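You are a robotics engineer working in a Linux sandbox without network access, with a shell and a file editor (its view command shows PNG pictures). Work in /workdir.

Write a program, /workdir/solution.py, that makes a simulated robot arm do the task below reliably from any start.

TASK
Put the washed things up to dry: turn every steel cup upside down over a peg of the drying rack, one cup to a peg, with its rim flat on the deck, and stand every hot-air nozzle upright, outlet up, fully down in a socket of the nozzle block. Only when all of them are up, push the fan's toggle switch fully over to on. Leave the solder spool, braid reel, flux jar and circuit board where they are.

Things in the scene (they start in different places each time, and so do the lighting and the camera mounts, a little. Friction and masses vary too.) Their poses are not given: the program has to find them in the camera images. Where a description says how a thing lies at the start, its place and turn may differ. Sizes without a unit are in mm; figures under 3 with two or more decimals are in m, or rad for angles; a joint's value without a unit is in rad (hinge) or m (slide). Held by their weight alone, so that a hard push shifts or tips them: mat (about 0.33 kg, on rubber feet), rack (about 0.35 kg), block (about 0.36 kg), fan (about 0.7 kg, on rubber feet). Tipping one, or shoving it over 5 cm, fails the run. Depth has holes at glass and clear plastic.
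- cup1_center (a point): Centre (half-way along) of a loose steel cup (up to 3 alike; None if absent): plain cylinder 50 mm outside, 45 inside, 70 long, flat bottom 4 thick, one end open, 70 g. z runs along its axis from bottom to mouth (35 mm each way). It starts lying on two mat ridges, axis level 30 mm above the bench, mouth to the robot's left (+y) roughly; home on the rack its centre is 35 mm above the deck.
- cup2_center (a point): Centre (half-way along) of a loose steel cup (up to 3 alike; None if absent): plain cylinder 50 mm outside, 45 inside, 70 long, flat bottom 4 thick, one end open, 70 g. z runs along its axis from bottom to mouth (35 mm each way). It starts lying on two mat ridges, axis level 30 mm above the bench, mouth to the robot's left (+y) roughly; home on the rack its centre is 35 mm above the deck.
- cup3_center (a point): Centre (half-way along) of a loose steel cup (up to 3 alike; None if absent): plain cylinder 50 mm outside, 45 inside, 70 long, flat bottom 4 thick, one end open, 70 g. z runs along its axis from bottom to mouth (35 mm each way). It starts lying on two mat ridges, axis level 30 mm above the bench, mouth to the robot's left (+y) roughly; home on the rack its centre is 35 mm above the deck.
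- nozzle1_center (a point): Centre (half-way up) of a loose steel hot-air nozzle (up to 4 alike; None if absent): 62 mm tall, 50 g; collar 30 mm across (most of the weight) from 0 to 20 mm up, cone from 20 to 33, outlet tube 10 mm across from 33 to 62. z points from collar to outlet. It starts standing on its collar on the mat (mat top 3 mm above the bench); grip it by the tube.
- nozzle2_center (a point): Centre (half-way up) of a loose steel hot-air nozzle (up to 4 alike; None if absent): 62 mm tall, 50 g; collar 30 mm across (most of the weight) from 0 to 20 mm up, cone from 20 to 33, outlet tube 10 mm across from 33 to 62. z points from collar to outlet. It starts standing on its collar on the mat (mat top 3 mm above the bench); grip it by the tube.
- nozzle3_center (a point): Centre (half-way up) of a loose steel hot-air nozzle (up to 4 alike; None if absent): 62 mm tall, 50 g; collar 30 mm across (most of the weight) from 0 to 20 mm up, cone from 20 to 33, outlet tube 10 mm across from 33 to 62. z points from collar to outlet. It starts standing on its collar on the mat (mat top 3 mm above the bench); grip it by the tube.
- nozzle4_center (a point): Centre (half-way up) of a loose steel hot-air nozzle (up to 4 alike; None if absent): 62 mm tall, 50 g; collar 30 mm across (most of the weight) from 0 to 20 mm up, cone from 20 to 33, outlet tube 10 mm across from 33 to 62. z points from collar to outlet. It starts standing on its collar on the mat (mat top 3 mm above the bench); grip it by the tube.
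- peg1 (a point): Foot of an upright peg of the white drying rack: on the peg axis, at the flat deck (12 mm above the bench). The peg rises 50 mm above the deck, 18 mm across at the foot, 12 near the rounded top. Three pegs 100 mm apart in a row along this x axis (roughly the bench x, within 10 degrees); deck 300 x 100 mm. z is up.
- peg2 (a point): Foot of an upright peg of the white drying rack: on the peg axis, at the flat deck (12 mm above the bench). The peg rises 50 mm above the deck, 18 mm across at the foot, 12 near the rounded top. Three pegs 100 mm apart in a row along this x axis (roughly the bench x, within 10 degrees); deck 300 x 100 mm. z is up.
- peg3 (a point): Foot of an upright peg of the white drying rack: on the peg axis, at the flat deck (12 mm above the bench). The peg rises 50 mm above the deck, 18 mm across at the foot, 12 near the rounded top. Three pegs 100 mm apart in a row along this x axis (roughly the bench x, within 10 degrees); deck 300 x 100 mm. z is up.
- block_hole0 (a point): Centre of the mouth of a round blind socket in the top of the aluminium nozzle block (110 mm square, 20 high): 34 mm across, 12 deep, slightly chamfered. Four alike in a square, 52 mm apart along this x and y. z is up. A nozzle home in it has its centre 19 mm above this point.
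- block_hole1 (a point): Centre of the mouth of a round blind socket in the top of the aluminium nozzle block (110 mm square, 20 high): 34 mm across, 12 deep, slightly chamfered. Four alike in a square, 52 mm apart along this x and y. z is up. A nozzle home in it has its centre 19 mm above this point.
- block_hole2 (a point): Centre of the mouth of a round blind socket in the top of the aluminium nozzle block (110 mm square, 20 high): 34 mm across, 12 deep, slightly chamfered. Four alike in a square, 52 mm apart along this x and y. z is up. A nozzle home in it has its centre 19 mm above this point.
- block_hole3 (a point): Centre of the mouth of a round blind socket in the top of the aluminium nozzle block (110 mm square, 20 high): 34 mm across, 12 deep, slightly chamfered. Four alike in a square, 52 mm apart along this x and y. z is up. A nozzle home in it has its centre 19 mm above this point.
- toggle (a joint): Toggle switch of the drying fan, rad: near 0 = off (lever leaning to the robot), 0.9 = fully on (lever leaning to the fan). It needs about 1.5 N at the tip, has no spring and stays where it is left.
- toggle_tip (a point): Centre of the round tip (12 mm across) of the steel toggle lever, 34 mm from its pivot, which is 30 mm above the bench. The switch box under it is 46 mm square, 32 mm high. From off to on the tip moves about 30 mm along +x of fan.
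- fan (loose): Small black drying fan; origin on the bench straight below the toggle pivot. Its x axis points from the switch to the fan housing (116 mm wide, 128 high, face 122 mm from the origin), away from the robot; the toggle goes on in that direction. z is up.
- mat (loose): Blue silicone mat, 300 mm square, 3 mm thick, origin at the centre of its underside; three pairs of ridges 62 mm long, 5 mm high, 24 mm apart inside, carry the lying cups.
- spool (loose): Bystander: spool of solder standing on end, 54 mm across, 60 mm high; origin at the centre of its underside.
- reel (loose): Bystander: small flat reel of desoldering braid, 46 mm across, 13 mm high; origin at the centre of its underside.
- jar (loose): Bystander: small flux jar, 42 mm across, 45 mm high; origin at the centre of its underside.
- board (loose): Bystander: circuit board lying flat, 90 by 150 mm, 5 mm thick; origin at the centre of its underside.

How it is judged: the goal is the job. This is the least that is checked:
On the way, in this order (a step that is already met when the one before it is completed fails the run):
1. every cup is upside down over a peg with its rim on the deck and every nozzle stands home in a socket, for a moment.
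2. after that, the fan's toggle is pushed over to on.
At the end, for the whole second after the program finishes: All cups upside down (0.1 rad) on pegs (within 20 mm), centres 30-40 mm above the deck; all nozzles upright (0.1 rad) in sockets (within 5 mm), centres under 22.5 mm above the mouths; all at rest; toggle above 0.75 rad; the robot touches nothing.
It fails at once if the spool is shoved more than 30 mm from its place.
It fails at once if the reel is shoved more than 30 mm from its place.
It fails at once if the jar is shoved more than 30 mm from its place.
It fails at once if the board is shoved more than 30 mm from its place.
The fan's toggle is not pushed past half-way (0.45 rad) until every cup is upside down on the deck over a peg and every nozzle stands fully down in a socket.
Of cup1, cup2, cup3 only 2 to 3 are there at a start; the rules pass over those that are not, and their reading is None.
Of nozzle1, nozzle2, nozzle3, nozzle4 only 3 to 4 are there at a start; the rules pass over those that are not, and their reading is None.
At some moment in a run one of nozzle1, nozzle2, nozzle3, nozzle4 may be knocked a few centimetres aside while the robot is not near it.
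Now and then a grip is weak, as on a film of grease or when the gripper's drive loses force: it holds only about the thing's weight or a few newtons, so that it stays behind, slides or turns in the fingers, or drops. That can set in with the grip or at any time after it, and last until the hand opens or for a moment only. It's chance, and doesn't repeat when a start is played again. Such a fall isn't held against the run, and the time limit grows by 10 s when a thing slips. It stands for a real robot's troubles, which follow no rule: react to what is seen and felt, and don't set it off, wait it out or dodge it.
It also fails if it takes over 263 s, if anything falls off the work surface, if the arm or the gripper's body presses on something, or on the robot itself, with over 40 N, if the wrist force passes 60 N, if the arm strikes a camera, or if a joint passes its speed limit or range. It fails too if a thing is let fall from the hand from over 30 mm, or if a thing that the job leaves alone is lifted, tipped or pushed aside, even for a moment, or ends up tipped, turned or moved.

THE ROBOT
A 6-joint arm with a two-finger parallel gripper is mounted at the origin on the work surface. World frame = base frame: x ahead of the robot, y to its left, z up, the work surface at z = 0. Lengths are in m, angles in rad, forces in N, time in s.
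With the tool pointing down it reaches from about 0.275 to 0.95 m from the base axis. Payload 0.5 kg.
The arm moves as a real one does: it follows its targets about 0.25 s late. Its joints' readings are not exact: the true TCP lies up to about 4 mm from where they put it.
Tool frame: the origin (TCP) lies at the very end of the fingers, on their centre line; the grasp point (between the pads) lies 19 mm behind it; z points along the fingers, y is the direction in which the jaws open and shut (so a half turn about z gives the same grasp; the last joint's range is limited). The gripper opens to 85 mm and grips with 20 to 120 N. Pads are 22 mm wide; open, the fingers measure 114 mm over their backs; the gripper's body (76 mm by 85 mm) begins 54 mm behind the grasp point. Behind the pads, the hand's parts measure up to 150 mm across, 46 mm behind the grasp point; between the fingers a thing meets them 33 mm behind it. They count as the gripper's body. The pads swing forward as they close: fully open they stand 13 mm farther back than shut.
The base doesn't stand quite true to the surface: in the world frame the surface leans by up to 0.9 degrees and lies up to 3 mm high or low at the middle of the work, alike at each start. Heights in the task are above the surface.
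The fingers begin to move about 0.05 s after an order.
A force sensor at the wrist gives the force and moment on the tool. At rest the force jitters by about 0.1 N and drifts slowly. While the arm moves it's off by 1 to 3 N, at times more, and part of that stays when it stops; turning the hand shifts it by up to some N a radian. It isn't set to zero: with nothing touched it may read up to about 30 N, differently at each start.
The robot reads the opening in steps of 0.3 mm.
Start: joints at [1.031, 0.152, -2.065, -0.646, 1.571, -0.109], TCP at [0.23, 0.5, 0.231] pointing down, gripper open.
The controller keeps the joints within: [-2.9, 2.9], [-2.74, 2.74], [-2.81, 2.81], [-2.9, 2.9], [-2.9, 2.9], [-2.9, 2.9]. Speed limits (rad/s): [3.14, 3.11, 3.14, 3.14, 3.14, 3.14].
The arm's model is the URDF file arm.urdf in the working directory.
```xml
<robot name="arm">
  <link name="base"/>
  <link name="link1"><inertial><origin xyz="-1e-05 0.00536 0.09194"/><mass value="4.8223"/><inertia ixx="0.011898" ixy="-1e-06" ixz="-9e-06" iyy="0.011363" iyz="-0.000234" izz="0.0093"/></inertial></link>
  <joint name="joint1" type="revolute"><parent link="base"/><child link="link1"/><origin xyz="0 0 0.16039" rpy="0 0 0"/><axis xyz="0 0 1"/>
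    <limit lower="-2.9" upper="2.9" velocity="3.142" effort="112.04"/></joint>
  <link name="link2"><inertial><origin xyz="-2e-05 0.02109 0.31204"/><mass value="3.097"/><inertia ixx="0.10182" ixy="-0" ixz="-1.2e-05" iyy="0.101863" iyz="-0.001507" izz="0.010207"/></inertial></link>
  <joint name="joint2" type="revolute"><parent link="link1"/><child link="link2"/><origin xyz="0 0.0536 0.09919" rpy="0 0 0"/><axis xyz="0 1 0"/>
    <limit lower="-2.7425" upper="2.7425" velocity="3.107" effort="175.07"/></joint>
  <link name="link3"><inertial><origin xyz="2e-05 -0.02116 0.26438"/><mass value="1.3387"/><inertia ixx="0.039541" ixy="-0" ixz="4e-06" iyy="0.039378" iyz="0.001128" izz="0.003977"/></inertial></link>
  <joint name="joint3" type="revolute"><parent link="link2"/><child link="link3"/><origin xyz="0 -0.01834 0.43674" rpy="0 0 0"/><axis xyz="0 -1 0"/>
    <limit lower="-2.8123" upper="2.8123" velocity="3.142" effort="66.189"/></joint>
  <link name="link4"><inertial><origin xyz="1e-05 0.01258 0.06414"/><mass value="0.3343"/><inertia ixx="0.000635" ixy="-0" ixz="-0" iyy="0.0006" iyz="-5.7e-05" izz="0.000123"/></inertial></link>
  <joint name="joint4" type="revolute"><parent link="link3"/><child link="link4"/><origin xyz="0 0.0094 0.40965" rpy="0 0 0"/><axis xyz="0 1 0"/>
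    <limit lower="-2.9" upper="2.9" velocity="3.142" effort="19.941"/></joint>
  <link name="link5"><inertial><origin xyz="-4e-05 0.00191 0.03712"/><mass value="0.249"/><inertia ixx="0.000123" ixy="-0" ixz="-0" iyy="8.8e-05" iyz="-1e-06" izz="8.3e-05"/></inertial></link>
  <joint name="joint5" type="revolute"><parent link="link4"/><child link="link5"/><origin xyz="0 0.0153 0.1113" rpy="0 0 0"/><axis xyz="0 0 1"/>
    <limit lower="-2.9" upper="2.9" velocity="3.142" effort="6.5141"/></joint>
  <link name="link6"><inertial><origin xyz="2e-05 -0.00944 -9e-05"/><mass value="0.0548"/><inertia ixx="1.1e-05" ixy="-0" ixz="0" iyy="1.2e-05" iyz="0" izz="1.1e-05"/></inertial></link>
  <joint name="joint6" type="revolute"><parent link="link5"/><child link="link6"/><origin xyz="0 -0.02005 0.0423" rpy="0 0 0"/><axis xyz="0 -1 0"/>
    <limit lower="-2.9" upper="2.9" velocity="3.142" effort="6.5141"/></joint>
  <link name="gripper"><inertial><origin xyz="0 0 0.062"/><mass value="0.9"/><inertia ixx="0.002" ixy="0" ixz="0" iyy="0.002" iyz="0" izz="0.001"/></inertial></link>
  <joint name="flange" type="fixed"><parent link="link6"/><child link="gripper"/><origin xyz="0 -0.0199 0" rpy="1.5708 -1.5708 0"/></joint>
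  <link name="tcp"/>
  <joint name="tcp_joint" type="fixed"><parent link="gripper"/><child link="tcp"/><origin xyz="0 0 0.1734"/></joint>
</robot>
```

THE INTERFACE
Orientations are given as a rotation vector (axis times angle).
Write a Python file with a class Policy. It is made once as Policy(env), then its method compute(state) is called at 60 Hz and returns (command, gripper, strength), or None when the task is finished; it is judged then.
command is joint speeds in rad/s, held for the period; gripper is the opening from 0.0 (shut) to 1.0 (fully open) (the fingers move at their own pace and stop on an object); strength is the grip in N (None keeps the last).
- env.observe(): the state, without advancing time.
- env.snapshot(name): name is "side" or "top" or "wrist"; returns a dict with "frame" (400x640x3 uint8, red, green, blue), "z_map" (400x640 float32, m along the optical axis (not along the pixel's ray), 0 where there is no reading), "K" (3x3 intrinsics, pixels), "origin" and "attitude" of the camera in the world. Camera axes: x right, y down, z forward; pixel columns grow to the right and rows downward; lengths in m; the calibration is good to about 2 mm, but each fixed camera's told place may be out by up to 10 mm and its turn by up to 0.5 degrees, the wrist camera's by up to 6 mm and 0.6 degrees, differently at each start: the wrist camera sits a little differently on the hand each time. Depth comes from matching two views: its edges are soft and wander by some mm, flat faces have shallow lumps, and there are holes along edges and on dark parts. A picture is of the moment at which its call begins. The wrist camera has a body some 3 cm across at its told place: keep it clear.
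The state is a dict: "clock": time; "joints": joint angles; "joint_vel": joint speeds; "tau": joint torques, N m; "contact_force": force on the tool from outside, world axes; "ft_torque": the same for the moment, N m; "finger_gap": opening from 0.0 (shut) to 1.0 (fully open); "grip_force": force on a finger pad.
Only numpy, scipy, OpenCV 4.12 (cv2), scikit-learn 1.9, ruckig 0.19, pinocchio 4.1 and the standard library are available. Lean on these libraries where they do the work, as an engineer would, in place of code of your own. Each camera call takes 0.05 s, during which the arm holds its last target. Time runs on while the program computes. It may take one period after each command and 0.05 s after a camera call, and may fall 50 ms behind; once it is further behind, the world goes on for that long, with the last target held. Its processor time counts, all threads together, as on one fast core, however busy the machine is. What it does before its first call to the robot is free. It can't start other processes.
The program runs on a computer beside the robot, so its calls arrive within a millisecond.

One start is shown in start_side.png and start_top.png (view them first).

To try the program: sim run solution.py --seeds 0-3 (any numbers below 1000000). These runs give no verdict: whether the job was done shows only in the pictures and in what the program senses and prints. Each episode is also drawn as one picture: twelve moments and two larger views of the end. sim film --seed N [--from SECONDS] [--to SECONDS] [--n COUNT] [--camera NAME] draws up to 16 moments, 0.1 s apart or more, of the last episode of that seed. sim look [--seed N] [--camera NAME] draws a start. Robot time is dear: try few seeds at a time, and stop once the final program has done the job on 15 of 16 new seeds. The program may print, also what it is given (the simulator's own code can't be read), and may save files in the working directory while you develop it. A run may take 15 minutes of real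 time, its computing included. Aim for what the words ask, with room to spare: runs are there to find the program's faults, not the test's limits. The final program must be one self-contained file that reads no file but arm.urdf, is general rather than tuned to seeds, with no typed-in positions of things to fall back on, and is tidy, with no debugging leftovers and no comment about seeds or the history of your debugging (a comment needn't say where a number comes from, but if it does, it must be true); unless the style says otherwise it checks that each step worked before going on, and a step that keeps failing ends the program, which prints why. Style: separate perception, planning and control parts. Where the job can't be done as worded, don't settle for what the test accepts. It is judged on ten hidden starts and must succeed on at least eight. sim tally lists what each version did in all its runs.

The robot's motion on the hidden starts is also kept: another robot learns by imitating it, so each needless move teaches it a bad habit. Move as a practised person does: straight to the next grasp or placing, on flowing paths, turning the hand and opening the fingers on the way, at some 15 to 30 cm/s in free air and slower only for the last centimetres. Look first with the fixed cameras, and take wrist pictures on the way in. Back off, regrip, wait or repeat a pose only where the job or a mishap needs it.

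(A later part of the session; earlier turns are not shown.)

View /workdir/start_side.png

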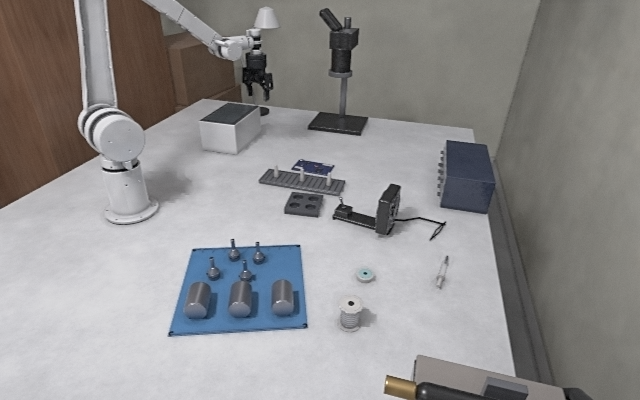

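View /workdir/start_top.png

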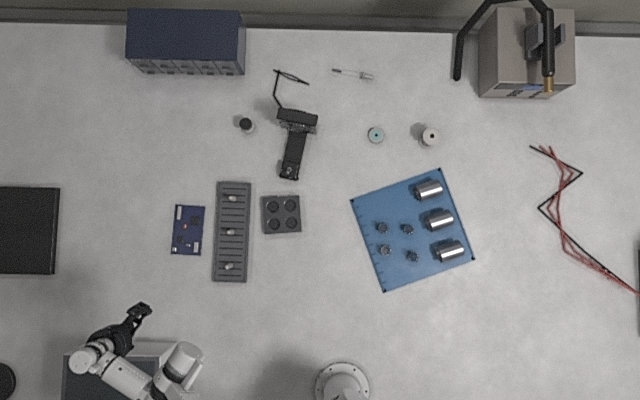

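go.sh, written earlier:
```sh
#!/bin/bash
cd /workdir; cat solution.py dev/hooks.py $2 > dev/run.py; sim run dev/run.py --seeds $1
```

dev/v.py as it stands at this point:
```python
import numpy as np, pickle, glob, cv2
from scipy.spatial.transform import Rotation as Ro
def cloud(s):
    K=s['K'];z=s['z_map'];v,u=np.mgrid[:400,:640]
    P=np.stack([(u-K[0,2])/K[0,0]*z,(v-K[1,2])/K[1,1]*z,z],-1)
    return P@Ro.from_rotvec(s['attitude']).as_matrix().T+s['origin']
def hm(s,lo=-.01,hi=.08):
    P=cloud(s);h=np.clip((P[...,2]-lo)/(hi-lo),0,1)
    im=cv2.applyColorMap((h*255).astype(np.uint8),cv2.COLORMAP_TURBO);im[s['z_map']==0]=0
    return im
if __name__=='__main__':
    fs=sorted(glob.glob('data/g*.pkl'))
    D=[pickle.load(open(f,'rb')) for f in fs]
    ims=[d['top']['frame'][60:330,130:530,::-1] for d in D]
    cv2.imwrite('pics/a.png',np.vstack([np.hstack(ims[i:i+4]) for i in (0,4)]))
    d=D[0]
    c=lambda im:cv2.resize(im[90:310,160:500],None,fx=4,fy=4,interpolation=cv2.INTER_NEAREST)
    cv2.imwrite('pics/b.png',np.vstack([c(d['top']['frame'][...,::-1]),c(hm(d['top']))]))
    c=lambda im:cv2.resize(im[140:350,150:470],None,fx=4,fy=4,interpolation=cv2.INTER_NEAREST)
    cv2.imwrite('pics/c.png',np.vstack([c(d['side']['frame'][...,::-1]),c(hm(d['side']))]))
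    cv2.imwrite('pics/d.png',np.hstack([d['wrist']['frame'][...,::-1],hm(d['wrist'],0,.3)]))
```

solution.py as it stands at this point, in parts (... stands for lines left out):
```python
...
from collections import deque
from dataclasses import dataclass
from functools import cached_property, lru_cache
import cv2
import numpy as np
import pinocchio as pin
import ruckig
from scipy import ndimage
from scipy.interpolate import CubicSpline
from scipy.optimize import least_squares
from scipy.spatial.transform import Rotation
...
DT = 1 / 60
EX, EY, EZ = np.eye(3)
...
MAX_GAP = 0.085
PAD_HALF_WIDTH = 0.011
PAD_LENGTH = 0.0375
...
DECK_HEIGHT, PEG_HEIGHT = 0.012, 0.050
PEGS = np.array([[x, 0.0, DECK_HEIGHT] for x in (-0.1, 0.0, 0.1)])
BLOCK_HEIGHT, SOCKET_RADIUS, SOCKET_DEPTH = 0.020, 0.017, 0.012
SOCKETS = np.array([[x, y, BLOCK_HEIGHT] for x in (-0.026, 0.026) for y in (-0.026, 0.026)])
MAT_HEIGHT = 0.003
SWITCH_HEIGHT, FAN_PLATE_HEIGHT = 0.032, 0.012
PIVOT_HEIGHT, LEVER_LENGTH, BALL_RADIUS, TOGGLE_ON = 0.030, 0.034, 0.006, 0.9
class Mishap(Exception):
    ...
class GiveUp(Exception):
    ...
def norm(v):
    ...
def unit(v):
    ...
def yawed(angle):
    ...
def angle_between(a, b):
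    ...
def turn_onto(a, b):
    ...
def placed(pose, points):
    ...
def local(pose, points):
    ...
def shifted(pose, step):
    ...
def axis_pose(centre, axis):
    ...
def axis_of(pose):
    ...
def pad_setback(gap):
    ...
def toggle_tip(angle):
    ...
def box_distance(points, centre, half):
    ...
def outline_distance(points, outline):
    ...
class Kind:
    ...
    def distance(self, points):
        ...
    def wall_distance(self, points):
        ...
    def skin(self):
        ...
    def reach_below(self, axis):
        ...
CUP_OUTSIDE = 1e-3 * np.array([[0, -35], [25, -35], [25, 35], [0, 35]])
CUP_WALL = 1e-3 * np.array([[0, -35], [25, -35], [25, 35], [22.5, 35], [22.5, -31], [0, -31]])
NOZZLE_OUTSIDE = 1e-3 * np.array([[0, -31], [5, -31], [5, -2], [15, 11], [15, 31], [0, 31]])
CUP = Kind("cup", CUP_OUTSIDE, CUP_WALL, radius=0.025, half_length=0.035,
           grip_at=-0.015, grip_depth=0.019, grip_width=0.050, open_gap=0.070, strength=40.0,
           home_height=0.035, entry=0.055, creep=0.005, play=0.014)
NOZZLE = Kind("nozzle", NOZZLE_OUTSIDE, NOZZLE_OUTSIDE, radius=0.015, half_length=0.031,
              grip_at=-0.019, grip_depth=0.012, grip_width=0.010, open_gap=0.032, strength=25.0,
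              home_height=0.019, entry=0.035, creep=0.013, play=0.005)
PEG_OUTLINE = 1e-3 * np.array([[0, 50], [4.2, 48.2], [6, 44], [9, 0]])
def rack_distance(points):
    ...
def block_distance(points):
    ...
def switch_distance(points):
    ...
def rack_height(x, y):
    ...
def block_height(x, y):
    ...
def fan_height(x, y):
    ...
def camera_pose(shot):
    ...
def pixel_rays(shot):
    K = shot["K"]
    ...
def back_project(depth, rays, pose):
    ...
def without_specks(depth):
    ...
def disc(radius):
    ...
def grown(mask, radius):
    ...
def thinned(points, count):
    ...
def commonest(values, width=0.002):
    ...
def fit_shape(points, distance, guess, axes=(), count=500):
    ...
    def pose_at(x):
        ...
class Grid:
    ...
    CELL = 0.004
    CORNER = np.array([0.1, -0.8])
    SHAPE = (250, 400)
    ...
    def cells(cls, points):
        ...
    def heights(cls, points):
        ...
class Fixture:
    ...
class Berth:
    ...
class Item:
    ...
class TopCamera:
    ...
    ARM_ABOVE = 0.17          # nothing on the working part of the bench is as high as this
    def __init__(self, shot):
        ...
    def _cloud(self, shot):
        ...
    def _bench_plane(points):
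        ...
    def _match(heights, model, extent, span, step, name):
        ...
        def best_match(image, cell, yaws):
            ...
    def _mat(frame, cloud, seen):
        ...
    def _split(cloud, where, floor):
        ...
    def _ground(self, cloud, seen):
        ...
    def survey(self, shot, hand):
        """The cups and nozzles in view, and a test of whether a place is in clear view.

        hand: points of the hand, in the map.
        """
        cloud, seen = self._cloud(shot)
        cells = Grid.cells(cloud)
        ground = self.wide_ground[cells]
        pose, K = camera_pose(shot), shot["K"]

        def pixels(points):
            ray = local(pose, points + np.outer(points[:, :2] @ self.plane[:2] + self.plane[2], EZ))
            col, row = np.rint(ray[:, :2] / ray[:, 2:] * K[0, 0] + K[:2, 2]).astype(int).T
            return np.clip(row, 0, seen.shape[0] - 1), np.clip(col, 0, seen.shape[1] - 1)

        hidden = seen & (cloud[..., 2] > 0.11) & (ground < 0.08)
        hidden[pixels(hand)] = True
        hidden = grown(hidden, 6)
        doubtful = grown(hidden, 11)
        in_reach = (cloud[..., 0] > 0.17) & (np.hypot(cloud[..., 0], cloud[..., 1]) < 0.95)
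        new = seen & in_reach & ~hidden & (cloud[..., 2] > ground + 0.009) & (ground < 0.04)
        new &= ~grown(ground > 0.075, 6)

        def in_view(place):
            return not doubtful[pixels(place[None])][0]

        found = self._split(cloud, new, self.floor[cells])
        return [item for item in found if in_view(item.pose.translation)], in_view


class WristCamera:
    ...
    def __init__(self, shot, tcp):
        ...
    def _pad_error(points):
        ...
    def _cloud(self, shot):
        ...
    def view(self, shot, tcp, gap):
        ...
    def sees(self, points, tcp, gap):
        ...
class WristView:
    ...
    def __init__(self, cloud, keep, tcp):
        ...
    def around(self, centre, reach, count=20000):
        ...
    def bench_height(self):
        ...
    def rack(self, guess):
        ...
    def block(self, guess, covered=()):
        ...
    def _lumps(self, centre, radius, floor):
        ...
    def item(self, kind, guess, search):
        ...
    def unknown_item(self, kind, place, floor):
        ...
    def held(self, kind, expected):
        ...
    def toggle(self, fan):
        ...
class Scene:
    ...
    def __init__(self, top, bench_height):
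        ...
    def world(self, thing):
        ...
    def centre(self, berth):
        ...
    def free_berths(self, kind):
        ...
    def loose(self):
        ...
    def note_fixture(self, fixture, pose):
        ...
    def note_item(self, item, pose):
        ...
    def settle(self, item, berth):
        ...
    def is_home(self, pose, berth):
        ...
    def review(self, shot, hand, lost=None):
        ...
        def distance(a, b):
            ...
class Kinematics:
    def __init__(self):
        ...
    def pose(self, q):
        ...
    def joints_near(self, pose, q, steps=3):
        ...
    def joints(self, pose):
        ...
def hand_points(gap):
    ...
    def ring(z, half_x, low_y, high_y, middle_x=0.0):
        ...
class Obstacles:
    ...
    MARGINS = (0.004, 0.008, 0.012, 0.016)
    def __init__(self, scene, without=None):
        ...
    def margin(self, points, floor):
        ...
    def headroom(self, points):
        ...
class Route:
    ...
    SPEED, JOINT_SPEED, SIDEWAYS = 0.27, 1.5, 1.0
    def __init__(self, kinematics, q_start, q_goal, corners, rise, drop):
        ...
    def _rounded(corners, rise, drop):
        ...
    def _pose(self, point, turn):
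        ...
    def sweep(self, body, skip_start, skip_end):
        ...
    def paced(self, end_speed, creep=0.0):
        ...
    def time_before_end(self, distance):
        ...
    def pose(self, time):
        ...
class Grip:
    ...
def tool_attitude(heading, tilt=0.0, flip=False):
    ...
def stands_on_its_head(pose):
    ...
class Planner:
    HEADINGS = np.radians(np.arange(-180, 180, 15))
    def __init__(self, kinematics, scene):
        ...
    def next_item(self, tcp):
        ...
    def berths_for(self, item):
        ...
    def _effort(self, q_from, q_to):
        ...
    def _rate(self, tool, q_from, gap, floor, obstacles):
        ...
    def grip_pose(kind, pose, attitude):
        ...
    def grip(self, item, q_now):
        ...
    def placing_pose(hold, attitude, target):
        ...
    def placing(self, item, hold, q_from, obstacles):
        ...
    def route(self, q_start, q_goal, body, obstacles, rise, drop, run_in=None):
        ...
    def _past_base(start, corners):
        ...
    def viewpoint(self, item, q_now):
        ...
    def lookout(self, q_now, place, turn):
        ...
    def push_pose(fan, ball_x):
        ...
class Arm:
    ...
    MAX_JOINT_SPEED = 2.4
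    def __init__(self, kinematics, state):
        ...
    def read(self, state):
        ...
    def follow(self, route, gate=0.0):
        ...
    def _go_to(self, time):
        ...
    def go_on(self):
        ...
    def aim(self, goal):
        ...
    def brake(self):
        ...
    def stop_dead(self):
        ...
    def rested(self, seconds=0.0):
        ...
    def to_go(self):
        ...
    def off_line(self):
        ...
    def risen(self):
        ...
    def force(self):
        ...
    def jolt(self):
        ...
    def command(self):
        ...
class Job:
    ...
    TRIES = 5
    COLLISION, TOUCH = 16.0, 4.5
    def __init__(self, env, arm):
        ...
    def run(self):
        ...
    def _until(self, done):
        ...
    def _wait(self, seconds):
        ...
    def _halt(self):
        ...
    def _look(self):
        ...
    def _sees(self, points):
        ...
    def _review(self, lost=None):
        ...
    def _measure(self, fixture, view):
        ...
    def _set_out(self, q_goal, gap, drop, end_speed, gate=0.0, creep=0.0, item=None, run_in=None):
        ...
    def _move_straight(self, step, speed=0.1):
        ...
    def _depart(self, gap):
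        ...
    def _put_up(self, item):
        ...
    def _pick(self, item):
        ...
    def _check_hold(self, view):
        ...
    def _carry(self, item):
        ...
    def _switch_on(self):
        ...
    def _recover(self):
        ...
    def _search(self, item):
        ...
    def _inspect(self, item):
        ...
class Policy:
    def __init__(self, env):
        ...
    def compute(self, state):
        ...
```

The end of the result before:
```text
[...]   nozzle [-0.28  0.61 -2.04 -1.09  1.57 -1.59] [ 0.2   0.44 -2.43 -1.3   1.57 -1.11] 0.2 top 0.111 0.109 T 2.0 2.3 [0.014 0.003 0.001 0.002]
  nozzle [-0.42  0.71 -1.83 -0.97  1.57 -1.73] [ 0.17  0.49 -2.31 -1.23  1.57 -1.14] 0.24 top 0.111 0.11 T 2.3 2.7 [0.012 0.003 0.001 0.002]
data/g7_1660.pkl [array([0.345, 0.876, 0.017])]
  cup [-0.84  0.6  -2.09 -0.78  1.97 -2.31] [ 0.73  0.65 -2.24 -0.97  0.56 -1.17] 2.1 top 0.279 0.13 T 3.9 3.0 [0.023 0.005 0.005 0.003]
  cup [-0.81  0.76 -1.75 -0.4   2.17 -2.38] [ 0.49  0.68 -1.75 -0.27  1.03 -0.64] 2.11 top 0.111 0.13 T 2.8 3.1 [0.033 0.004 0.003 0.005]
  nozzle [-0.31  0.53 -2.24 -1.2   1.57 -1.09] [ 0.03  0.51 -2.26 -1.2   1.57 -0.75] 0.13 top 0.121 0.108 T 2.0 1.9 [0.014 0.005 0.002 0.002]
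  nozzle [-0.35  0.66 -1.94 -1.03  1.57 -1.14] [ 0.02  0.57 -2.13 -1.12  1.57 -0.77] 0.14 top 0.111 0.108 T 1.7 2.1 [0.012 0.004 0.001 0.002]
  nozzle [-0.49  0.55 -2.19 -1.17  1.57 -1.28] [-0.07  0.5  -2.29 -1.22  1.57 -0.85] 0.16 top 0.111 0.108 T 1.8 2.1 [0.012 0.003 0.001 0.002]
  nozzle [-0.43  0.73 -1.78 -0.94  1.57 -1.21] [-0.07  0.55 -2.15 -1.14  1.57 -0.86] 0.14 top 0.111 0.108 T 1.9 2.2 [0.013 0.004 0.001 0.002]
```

```bash
cd /workdir; python - <<'E'
exec(open('dev/ed.py').read())
sub(S,'''        in_reach = (cloud[..., 0] > 0.17) & (np.hypot(cloud[..., 0], cloud[..., 1]) < 0.95)
''','''        x, y, _ = cv2.split(cloud)
        in_reach = (x > 0.17) & (np.abs(y) < 0.75) & (np.hypot(x, y) < 0.95)
''')
E
dev/go.sh 2; cat data/run_*.txt
```

```text
seed 2: ran (8.21 s, 0.12 s of it while the program computed)
  peaks (forces smoothed over 0.04 s; joint_speed as a share of its limit): {'wrist_N': 4.79, 'joint_speed': 0.36}
  printed:
    5.2 s: the cup does not come up with the hand
    Traceback (most recent call last):
      File "/workdir/dev/run.py", line 1616, in compute
        r = super().compute(st)
      File "/workdir/dev/run.py", line 1568, in compute
        next(self.steps)
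        ~~~~^^^^^^^^^^^^
      File "/workdir/dev/run.py", line 1263, in run
        item = self.planner.next_item(arm.tcp) if scene.loose() else None
               ~~~~~~~~~~~~~~~~~~~~~~^^^^^^^^^
      File "/workdir/dev/run.py", line 965, in next_item
        return min(self.scene.loose(), key=lambda item: (
    TypeError: '<' not supported between instances of 'NoneType' and 'bool'
    
    /workdir/data/run_4912_896.pkl at 6.8
seed 2 drawn, picture: /workdir/pics/film_10_2.png
1 run
  0.00 shot 0 top
  0.00 shot 1 wrist
  0.00 rack (23ms) -> [439.  377.7   2.6] ax [0.009 0.001 1.   ]
  0.00 grip (28ms) -> q [-0.7   0.66 -2.   -0.59  2.21 -2.31] hold [10.6 -0.  -8.4] ax [0.707 0.    0.707]
  0.00 route (0ms) 0.0 0.035 -> len 0.805 top 0.231
  1.94 shot 2 wrist
  1.94 block (16ms) -> [465.2 177.7   0.9] ax [ 0.007 -0.007  1.   ]
  1.94 rack (4ms) -> None
  3.77 shot 3 wrist
  3.77 item (20ms) cup [ 514.5 -182.5   30.9] ax [0.121 0.993 0.   ] -> [ 514.7 -177.1   29.5] ax [0.121 0.993 0.   ]
  3.88 shot 4 wrist
  3.88 item (16ms) cup [ 514.7 -177.1   29.5] ax [0.121 0.993 0.   ] -> [ 514.8 -177.2   29.5] ax [0.119 0.993 0.   ]
  3.88 note_item (0ms) [ 514.8 -177.2   29.5] ax [0.119 0.993 0.   ] -> None
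  4.74 route (0ms) 0.02 0.055 -> len 0.649 top 0.130
  5.21 shot 5 wrist
  5.21 held (28ms) [10.3 -0.9 -7. ] ax [ 0.708 -0.     0.706] -> [-2.4 -0.   2.6] ax [ 0.708 -0.     0.706]
  5.21 !! 5.2 s: the cup does not come up with the hand
```

```bash
cd /workdir; wc -l solution.py dev/p?_*.py; cat > dev/tk.py <<'E'
import sys,pickle,numpy as np,pinocchio as pin
np.set_printoptions(precision=1,suppress=True,linewidth=170,floatmode='fixed')
m=pin.buildModelFromUrdf('arm.urdf');dd=m.createData();fid=m.getFrameId('tcp')
def fk(q): pin.framesForwardKinematics(m,dd,q);return dd.oMf[fid].translation.copy()
L=pickle.load(open(f'data/run_{sys.argv[1]}.pkl','rb'));a,b=map(float,sys.argv[2:4]);k=int(sys.argv[4]) if len(sys.argv)>4 else 2
for st,r,q in [t for t in L['ticks'] if a<=t[0]['clock']<=b][::k]:
    print(f"{st['clock']:.2f}",fk(st['joints'])*1e3,(fk(q)-fk(st['joints']))*1e3,'F',st['contact_force'],f"gap {st['finger_gap']*85:.1f}/{r[1]*85:.0f} g {st['grip_force']:.1f}")
E
cat > dev/sh.py <<'E'
import sys; sys.path.insert(0,'dev')
from v import *
L=pickle.load(open(f'data/run_{sys.argv[1]}.pkl','rb'));ims=[]
for i in sys.argv[2:]:
    s=L['shots'][int(i.rstrip('d'))][2];im=hm(s,-.01,.12) if i[-1]=='d' else s['frame'][...,::-1].copy();cv2.putText(im,i,(5,25),0,.8,(0,0,255),2);ims.append(im)
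while len(ims)%2: ims.append(ims[0]*0)
cv2.imwrite('pics/a.png',np.vstack([np.hstack(ims[i:i+2]) for i in range(0,len(ims),2)]))
E
python dev/tk.py 4912_896 3.6 6; python dev/sh.py 4912_896 3 4 5 5d
```

View /workdir/pics/a.png

```text
  1575 solution.py
   211 dev/p1_head.py
   571 dev/p2_perc.py
   349 dev/p3_plan.py
   443 dev/p4_ctrl.py
  3149 total
3.61 [ 512.8 -180.8   51.7] [ 1.5 -3.2 -9.3] F [-0.1 -2.0 -6.4] gap 69.9/70 g 0.0
3.64 [ 513.1 -181.5   49.6] [ 1.2 -2.6 -7.2] F [-0.2 -2.2 -6.2] gap 69.9/70 g 0.0
3.67 [ 513.4 -182.0   48.1] [ 1.0 -2.0 -5.7] F [-0.3 -2.3 -6.4] gap 69.9/70 g 0.0
3.71 [ 513.7 -182.4   47.0] [ 0.7 -1.6 -4.5] F [-0.1 -1.9 -6.4] gap 69.9/70 g 0.0
3.74 [ 513.9 -182.8   46.2] [ 0.4 -1.2 -3.8] F [-0.2 -1.9 -6.5] gap 69.9/70 g 0.0
3.77 [ 514.2 -183.2   45.6] [ 0.1 -0.8 -3.2] F [-0.5 -1.4 -6.1] gap 69.9/70 g 0.0
3.86 [ 514.7 -183.8   44.8] [-0.2  0.2 -3.2] F [-0.2 -1.6 -5.7] gap 69.9/70 g 0.0
3.94 [ 514.9 -184.1   44.2] [-0.4  1.8 -4.9] F [ 0.0 -1.4 -5.8] gap 69.9/70 g 0.0
3.98 [ 514.9 -184.2   44.0] [-0.3  3.6 -8.0] F [-0.2 -1.4 -5.9] gap 69.9/70 g 0.0
4.01 [ 515.0 -184.2   43.7] [ -0.3   5.0 -11.8] F [ 0.1 -1.4 -6.0] gap 69.9/70 g 0.0
4.04 [ 515.0 -184.2   43.4] [ -0.4   5.4 -14.4] F [ 0.3 -1.8 -6.1] gap 69.9/70 g 0.0
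4.08 [ 515.2 -184.4   42.9] [ -0.5   5.6 -16.7] F [ 0.4 -1.7 -5.9] gap 69.9/70 g 0.0
4.11 [ 515.4 -184.6   42.0] [ -0.8   5.8 -18.5] F [-0.1 -1.7 -5.5] gap 69.9/70 g 0.0
4.14 [ 515.8 -184.9   40.8] [ -1.1   6.1 -19.5] F [-0.4 -1.8 -5.6] gap 69.9/70 g 0.0
4.17 [ 516.0 -185.1   39.0] [ -1.4   6.3 -19.6] F [-1.1 -1.6 -5.6] gap 69.9/70 g 0.0
4.21 [ 516.2 -185.2   36.9] [ -1.5   6.5 -18.8] F [-0.6 -1.3 -5.6] gap 69.9/70 g 0.0
4.24 [ 516.3 -185.1   34.4] [ -1.6   6.4 -17.3] F [-0.1 -1.8 -5.9] gap 69.9/70 g 0.0
4.28 [ 516.4 -184.8   31.8] [ -1.7   6.1 -15.3] F [ 0.3 -1.6 -5.8] gap 69.9/70 g 0.0
4.31 [ 516.4 -184.4   29.3] [ -1.7   5.6 -13.1] F [ 0.3 -1.8 -6.2] gap 69.9/70 g 0.0
4.34 [ 516.2 -183.7   26.8] [ -1.6   5.0 -10.7] F [ 0.6 -1.6 -6.3] gap 69.9/70 g 0.0
4.38 [ 516.0 -183.0   24.5] [-1.3  4.2 -8.4] F [-0.4 -1.7 -6.3] gap 69.9/70 g 0.0
4.41 [ 515.7 -182.2   22.5] [-1.0  3.5 -6.4] F [-0.2 -1.5 -6.5] gap 69.9/70 g 0.0
4.44 [ 515.4 -181.6   20.9] [-0.8  2.8 -4.8] F [ 0.0 -1.3 -6.4] gap 69.9/70 g 0.0
4.47 [ 515.2 -181.1   19.6] [-0.6  2.3 -3.5] F [-0.3 -1.0 -6.1] gap 69.9/70 g 0.0
4.51 [ 515.2 -180.7   18.7] [-0.5  1.9 -2.7] F [-0.6 -1.1 -6.1] gap 69.9/70 g 0.0
4.54 [ 515.2 -180.4   18.2] [-0.5  1.6 -2.1] F [-0.4 -1.5 -6.1] gap 69.9/0 g 0.0
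4.58 [ 515.2 -180.2   17.8] [-0.6  1.4 -1.7] F [-0.0 -1.2 -5.9] gap 69.9/0 g 0.0
4.61 [ 515.3 -180.1   17.6] [-0.7  1.3 -1.5] F [ 0.1 -1.5 -5.9] gap 66.6/0 g 0.0
4.64 [ 515.4 -180.0   17.4] [-0.8  1.2 -1.4] F [ 0.1 -1.5 -5.8] gap 61.8/0 g 0.0
4.67 [ 515.5 -179.9   17.4] [-0.8  1.1 -1.3] F [ 0.0 -1.6 -5.8] gap 56.9/0 g 0.0
4.71 [ 515.5 -179.8   17.3] [-0.8  1.1 -1.2] F [ 0.1 -1.7 -5.8] gap 52.1/0 g 0.0
4.74 [ 515.5 -179.7   17.3] [-0.9  1.0 -1.2] F [-0.5 -3.3 -2.2] gap 49.2/0 g 46.9
4.78 [ 515.5 -179.7   17.3] [-0.8  1.0 -0.9] F [-2.1 -2.3 -2.2] gap 49.2/0 g 47.1
4.81 [ 515.5 -179.7   17.3] [-0.9  1.0 -0.0] F [-2.3 -2.2 -2.2] gap 49.2/0 g 47.1
4.84 [ 515.5 -179.7   17.3] [-0.9  1.0  2.0] F [-2.2 -2.2 -2.0] gap 49.2/0 g 47.1
4.88 [ 515.5 -179.7   17.3] [-0.8  1.0  5.2] F [-2.2 -2.3 -2.0] gap 49.2/0 g 47.1
4.91 [ 515.5 -179.7   17.3] [-0.8  1.0  9.4] F [-2.0 -2.5 -2.9] gap 49.2/0 g 47.0
4.94 [ 515.5 -179.7   17.2] [-0.8  1.0 14.4] F [-2.0 -2.4 -2.7] gap 49.2/0 g 47.0
4.97 [ 515.5 -179.7   17.2] [-0.8  1.0 19.8] F [-1.1 -1.6 -5.0] gap 49.2/0 g 30.5
5.01 [ 515.4 -179.5   17.2] [-0.7  1.9 25.1] F [ 0.7 -2.5 -6.2] gap 49.5/0 g 9.0
5.04 [ 515.0 -179.1   17.6] [-0.2  3.9 29.5] F [ 0.7 -1.9 -7.4] gap 49.8/0 g 4.5
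5.08 [ 514.4 -178.5   18.8] [ 0.6  6.8 32.6] F [ 1.0 -1.7 -8.0] gap 49.8/0 g 3.5
5.11 [ 514.0 -178.1   21.2] [ 1.3 10.8 34.1] F [ 0.9 -2.5 -8.4] gap 49.8/0 g 3.1
5.14 [ 513.9 -177.7   24.7] [ 1.6 15.9 34.3] F [ 0.1 -2.4 -7.6] gap 49.8/0 g 2.8
5.17 [ 514.2 -177.3   28.9] [ 1.9 25.5 35.3] F [-0.2 -2.5 -7.5] gap 49.8/0 g 2.1
5.21 [ 514.6 -176.5   33.7] [ 2.1 36.7 35.2] F [-0.4 -2.7 -7.7] gap 49.8/0 g 1.6
5.29 [ 516.2 -171.1   46.3] [ 1.2 43.9 26.7] F [-0.3 -2.0 -6.8] gap 43.7/0 g 0.0
5.33 [ 516.8 -167.3   50.9] [ 1.0 47.9 24.2] F [ 1.0 -1.6 -5.9] gap 38.5/0 g 0.3
5.36 [ 517.1 -163.1   55.0] [ 1.0 50.4 21.8] F [-0.5 -1.8 -6.4] gap 33.3/0 g 0.0
5.39 [ 517.2 -158.2   58.5] [ 1.2 50.8 19.5] F [-1.0 -1.3 -6.6] gap 28.1/0 g 0.0
5.42 [ 517.4 -152.3   61.7] [ 1.3 48.8 17.1] F [-0.7 -1.4 -6.2] gap 23.0/0 g 0.0
5.46 [ 517.6 -145.8   64.7] [ 1.1 44.7 14.6] F [-0.9 -2.7 -6.5] gap 17.5/0 g 0.0
5.49 [ 518.0 -138.9   67.6] [ 0.8 39.1 12.0] F [-1.0 -1.4 -6.3] gap 12.3/0 g 0.0
5.53 [ 518.4 -132.2   70.2] [ 0.4 32.7  9.5] F [-1.7 -1.2 -6.1] gap 6.8/0 g 0.0
5.56 [ 518.9 -125.9   72.5] [-0.0 26.4  7.1] F [-1.2 -0.1 -5.7] gap 1.6/0 g 0.0
5.59 [ 519.3 -120.2   74.6] [-0.5 20.7  5.0] F [-0.7  0.3 -5.8] gap 0.0/0 g 0.0
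5.62 [ 519.7 -115.4   76.3] [-0.9 15.9  3.0] F [ 0.1 -0.6 -5.6] gap 0.0/0 g 0.0
5.66 [ 520.0 -111.5   77.6] [-1.1 11.9  0.7] F [-0.1 -0.9 -6.7] gap 0.0/0 g 0.0
5.69 [ 520.1 -108.4   78.5] [-1.2  8.9 -2.0] F [ 0.6 -0.8 -6.2] gap 0.0/0 g 0.0
5.72 [ 520.1 -106.1   79.0] [-1.2  6.6 -5.0] F [ 0.6 -1.4 -5.6] gap 0.0/0 g 0.0
5.76 [ 520.0 -104.4   79.2] [-1.1  4.9 -8.5] F [ 0.4 -1.7 -5.8] gap 0.0/0 g 0.0
5.79 [ 519.9 -103.2   79.2] [ -1.1   3.7 -12.1] F [ 0.0 -1.0 -6.1] gap 0.0/0 g 0.0
5.83 [ 519.8 -102.4   78.9] [ -1.0   2.9 -15.7] F [-0.1 -1.5 -6.2] gap 0.0/0 g 0.0
5.86 [ 519.6 -101.8   78.7] [ -0.8   2.3 -19.1] F [-0.2 -2.0 -6.2] gap 0.0/0 g 0.0
5.89 [ 519.6 -101.4   78.3] [ -0.7   1.9 -22.1] F [-0.2 -1.7 -5.8] gap 0.0/0 g 0.0
5.92 [ 519.9 -101.3   77.4] [ -1.0   1.8 -24.2] F [-0.6 -1.9 -5.3] gap 0.0/0 g 0.0
5.96 [ 520.3 -101.4   75.8] [ -1.4   1.8 -25.3] F [-0.5 -1.2 -5.7] gap 0.0/0 g 0.0
5.99 [ 520.4 -101.3   73.3] [ -1.6   1.8 -25.4] F [ 0.0 -1.5 -5.9] gap 0.0/0 g 0.0
```

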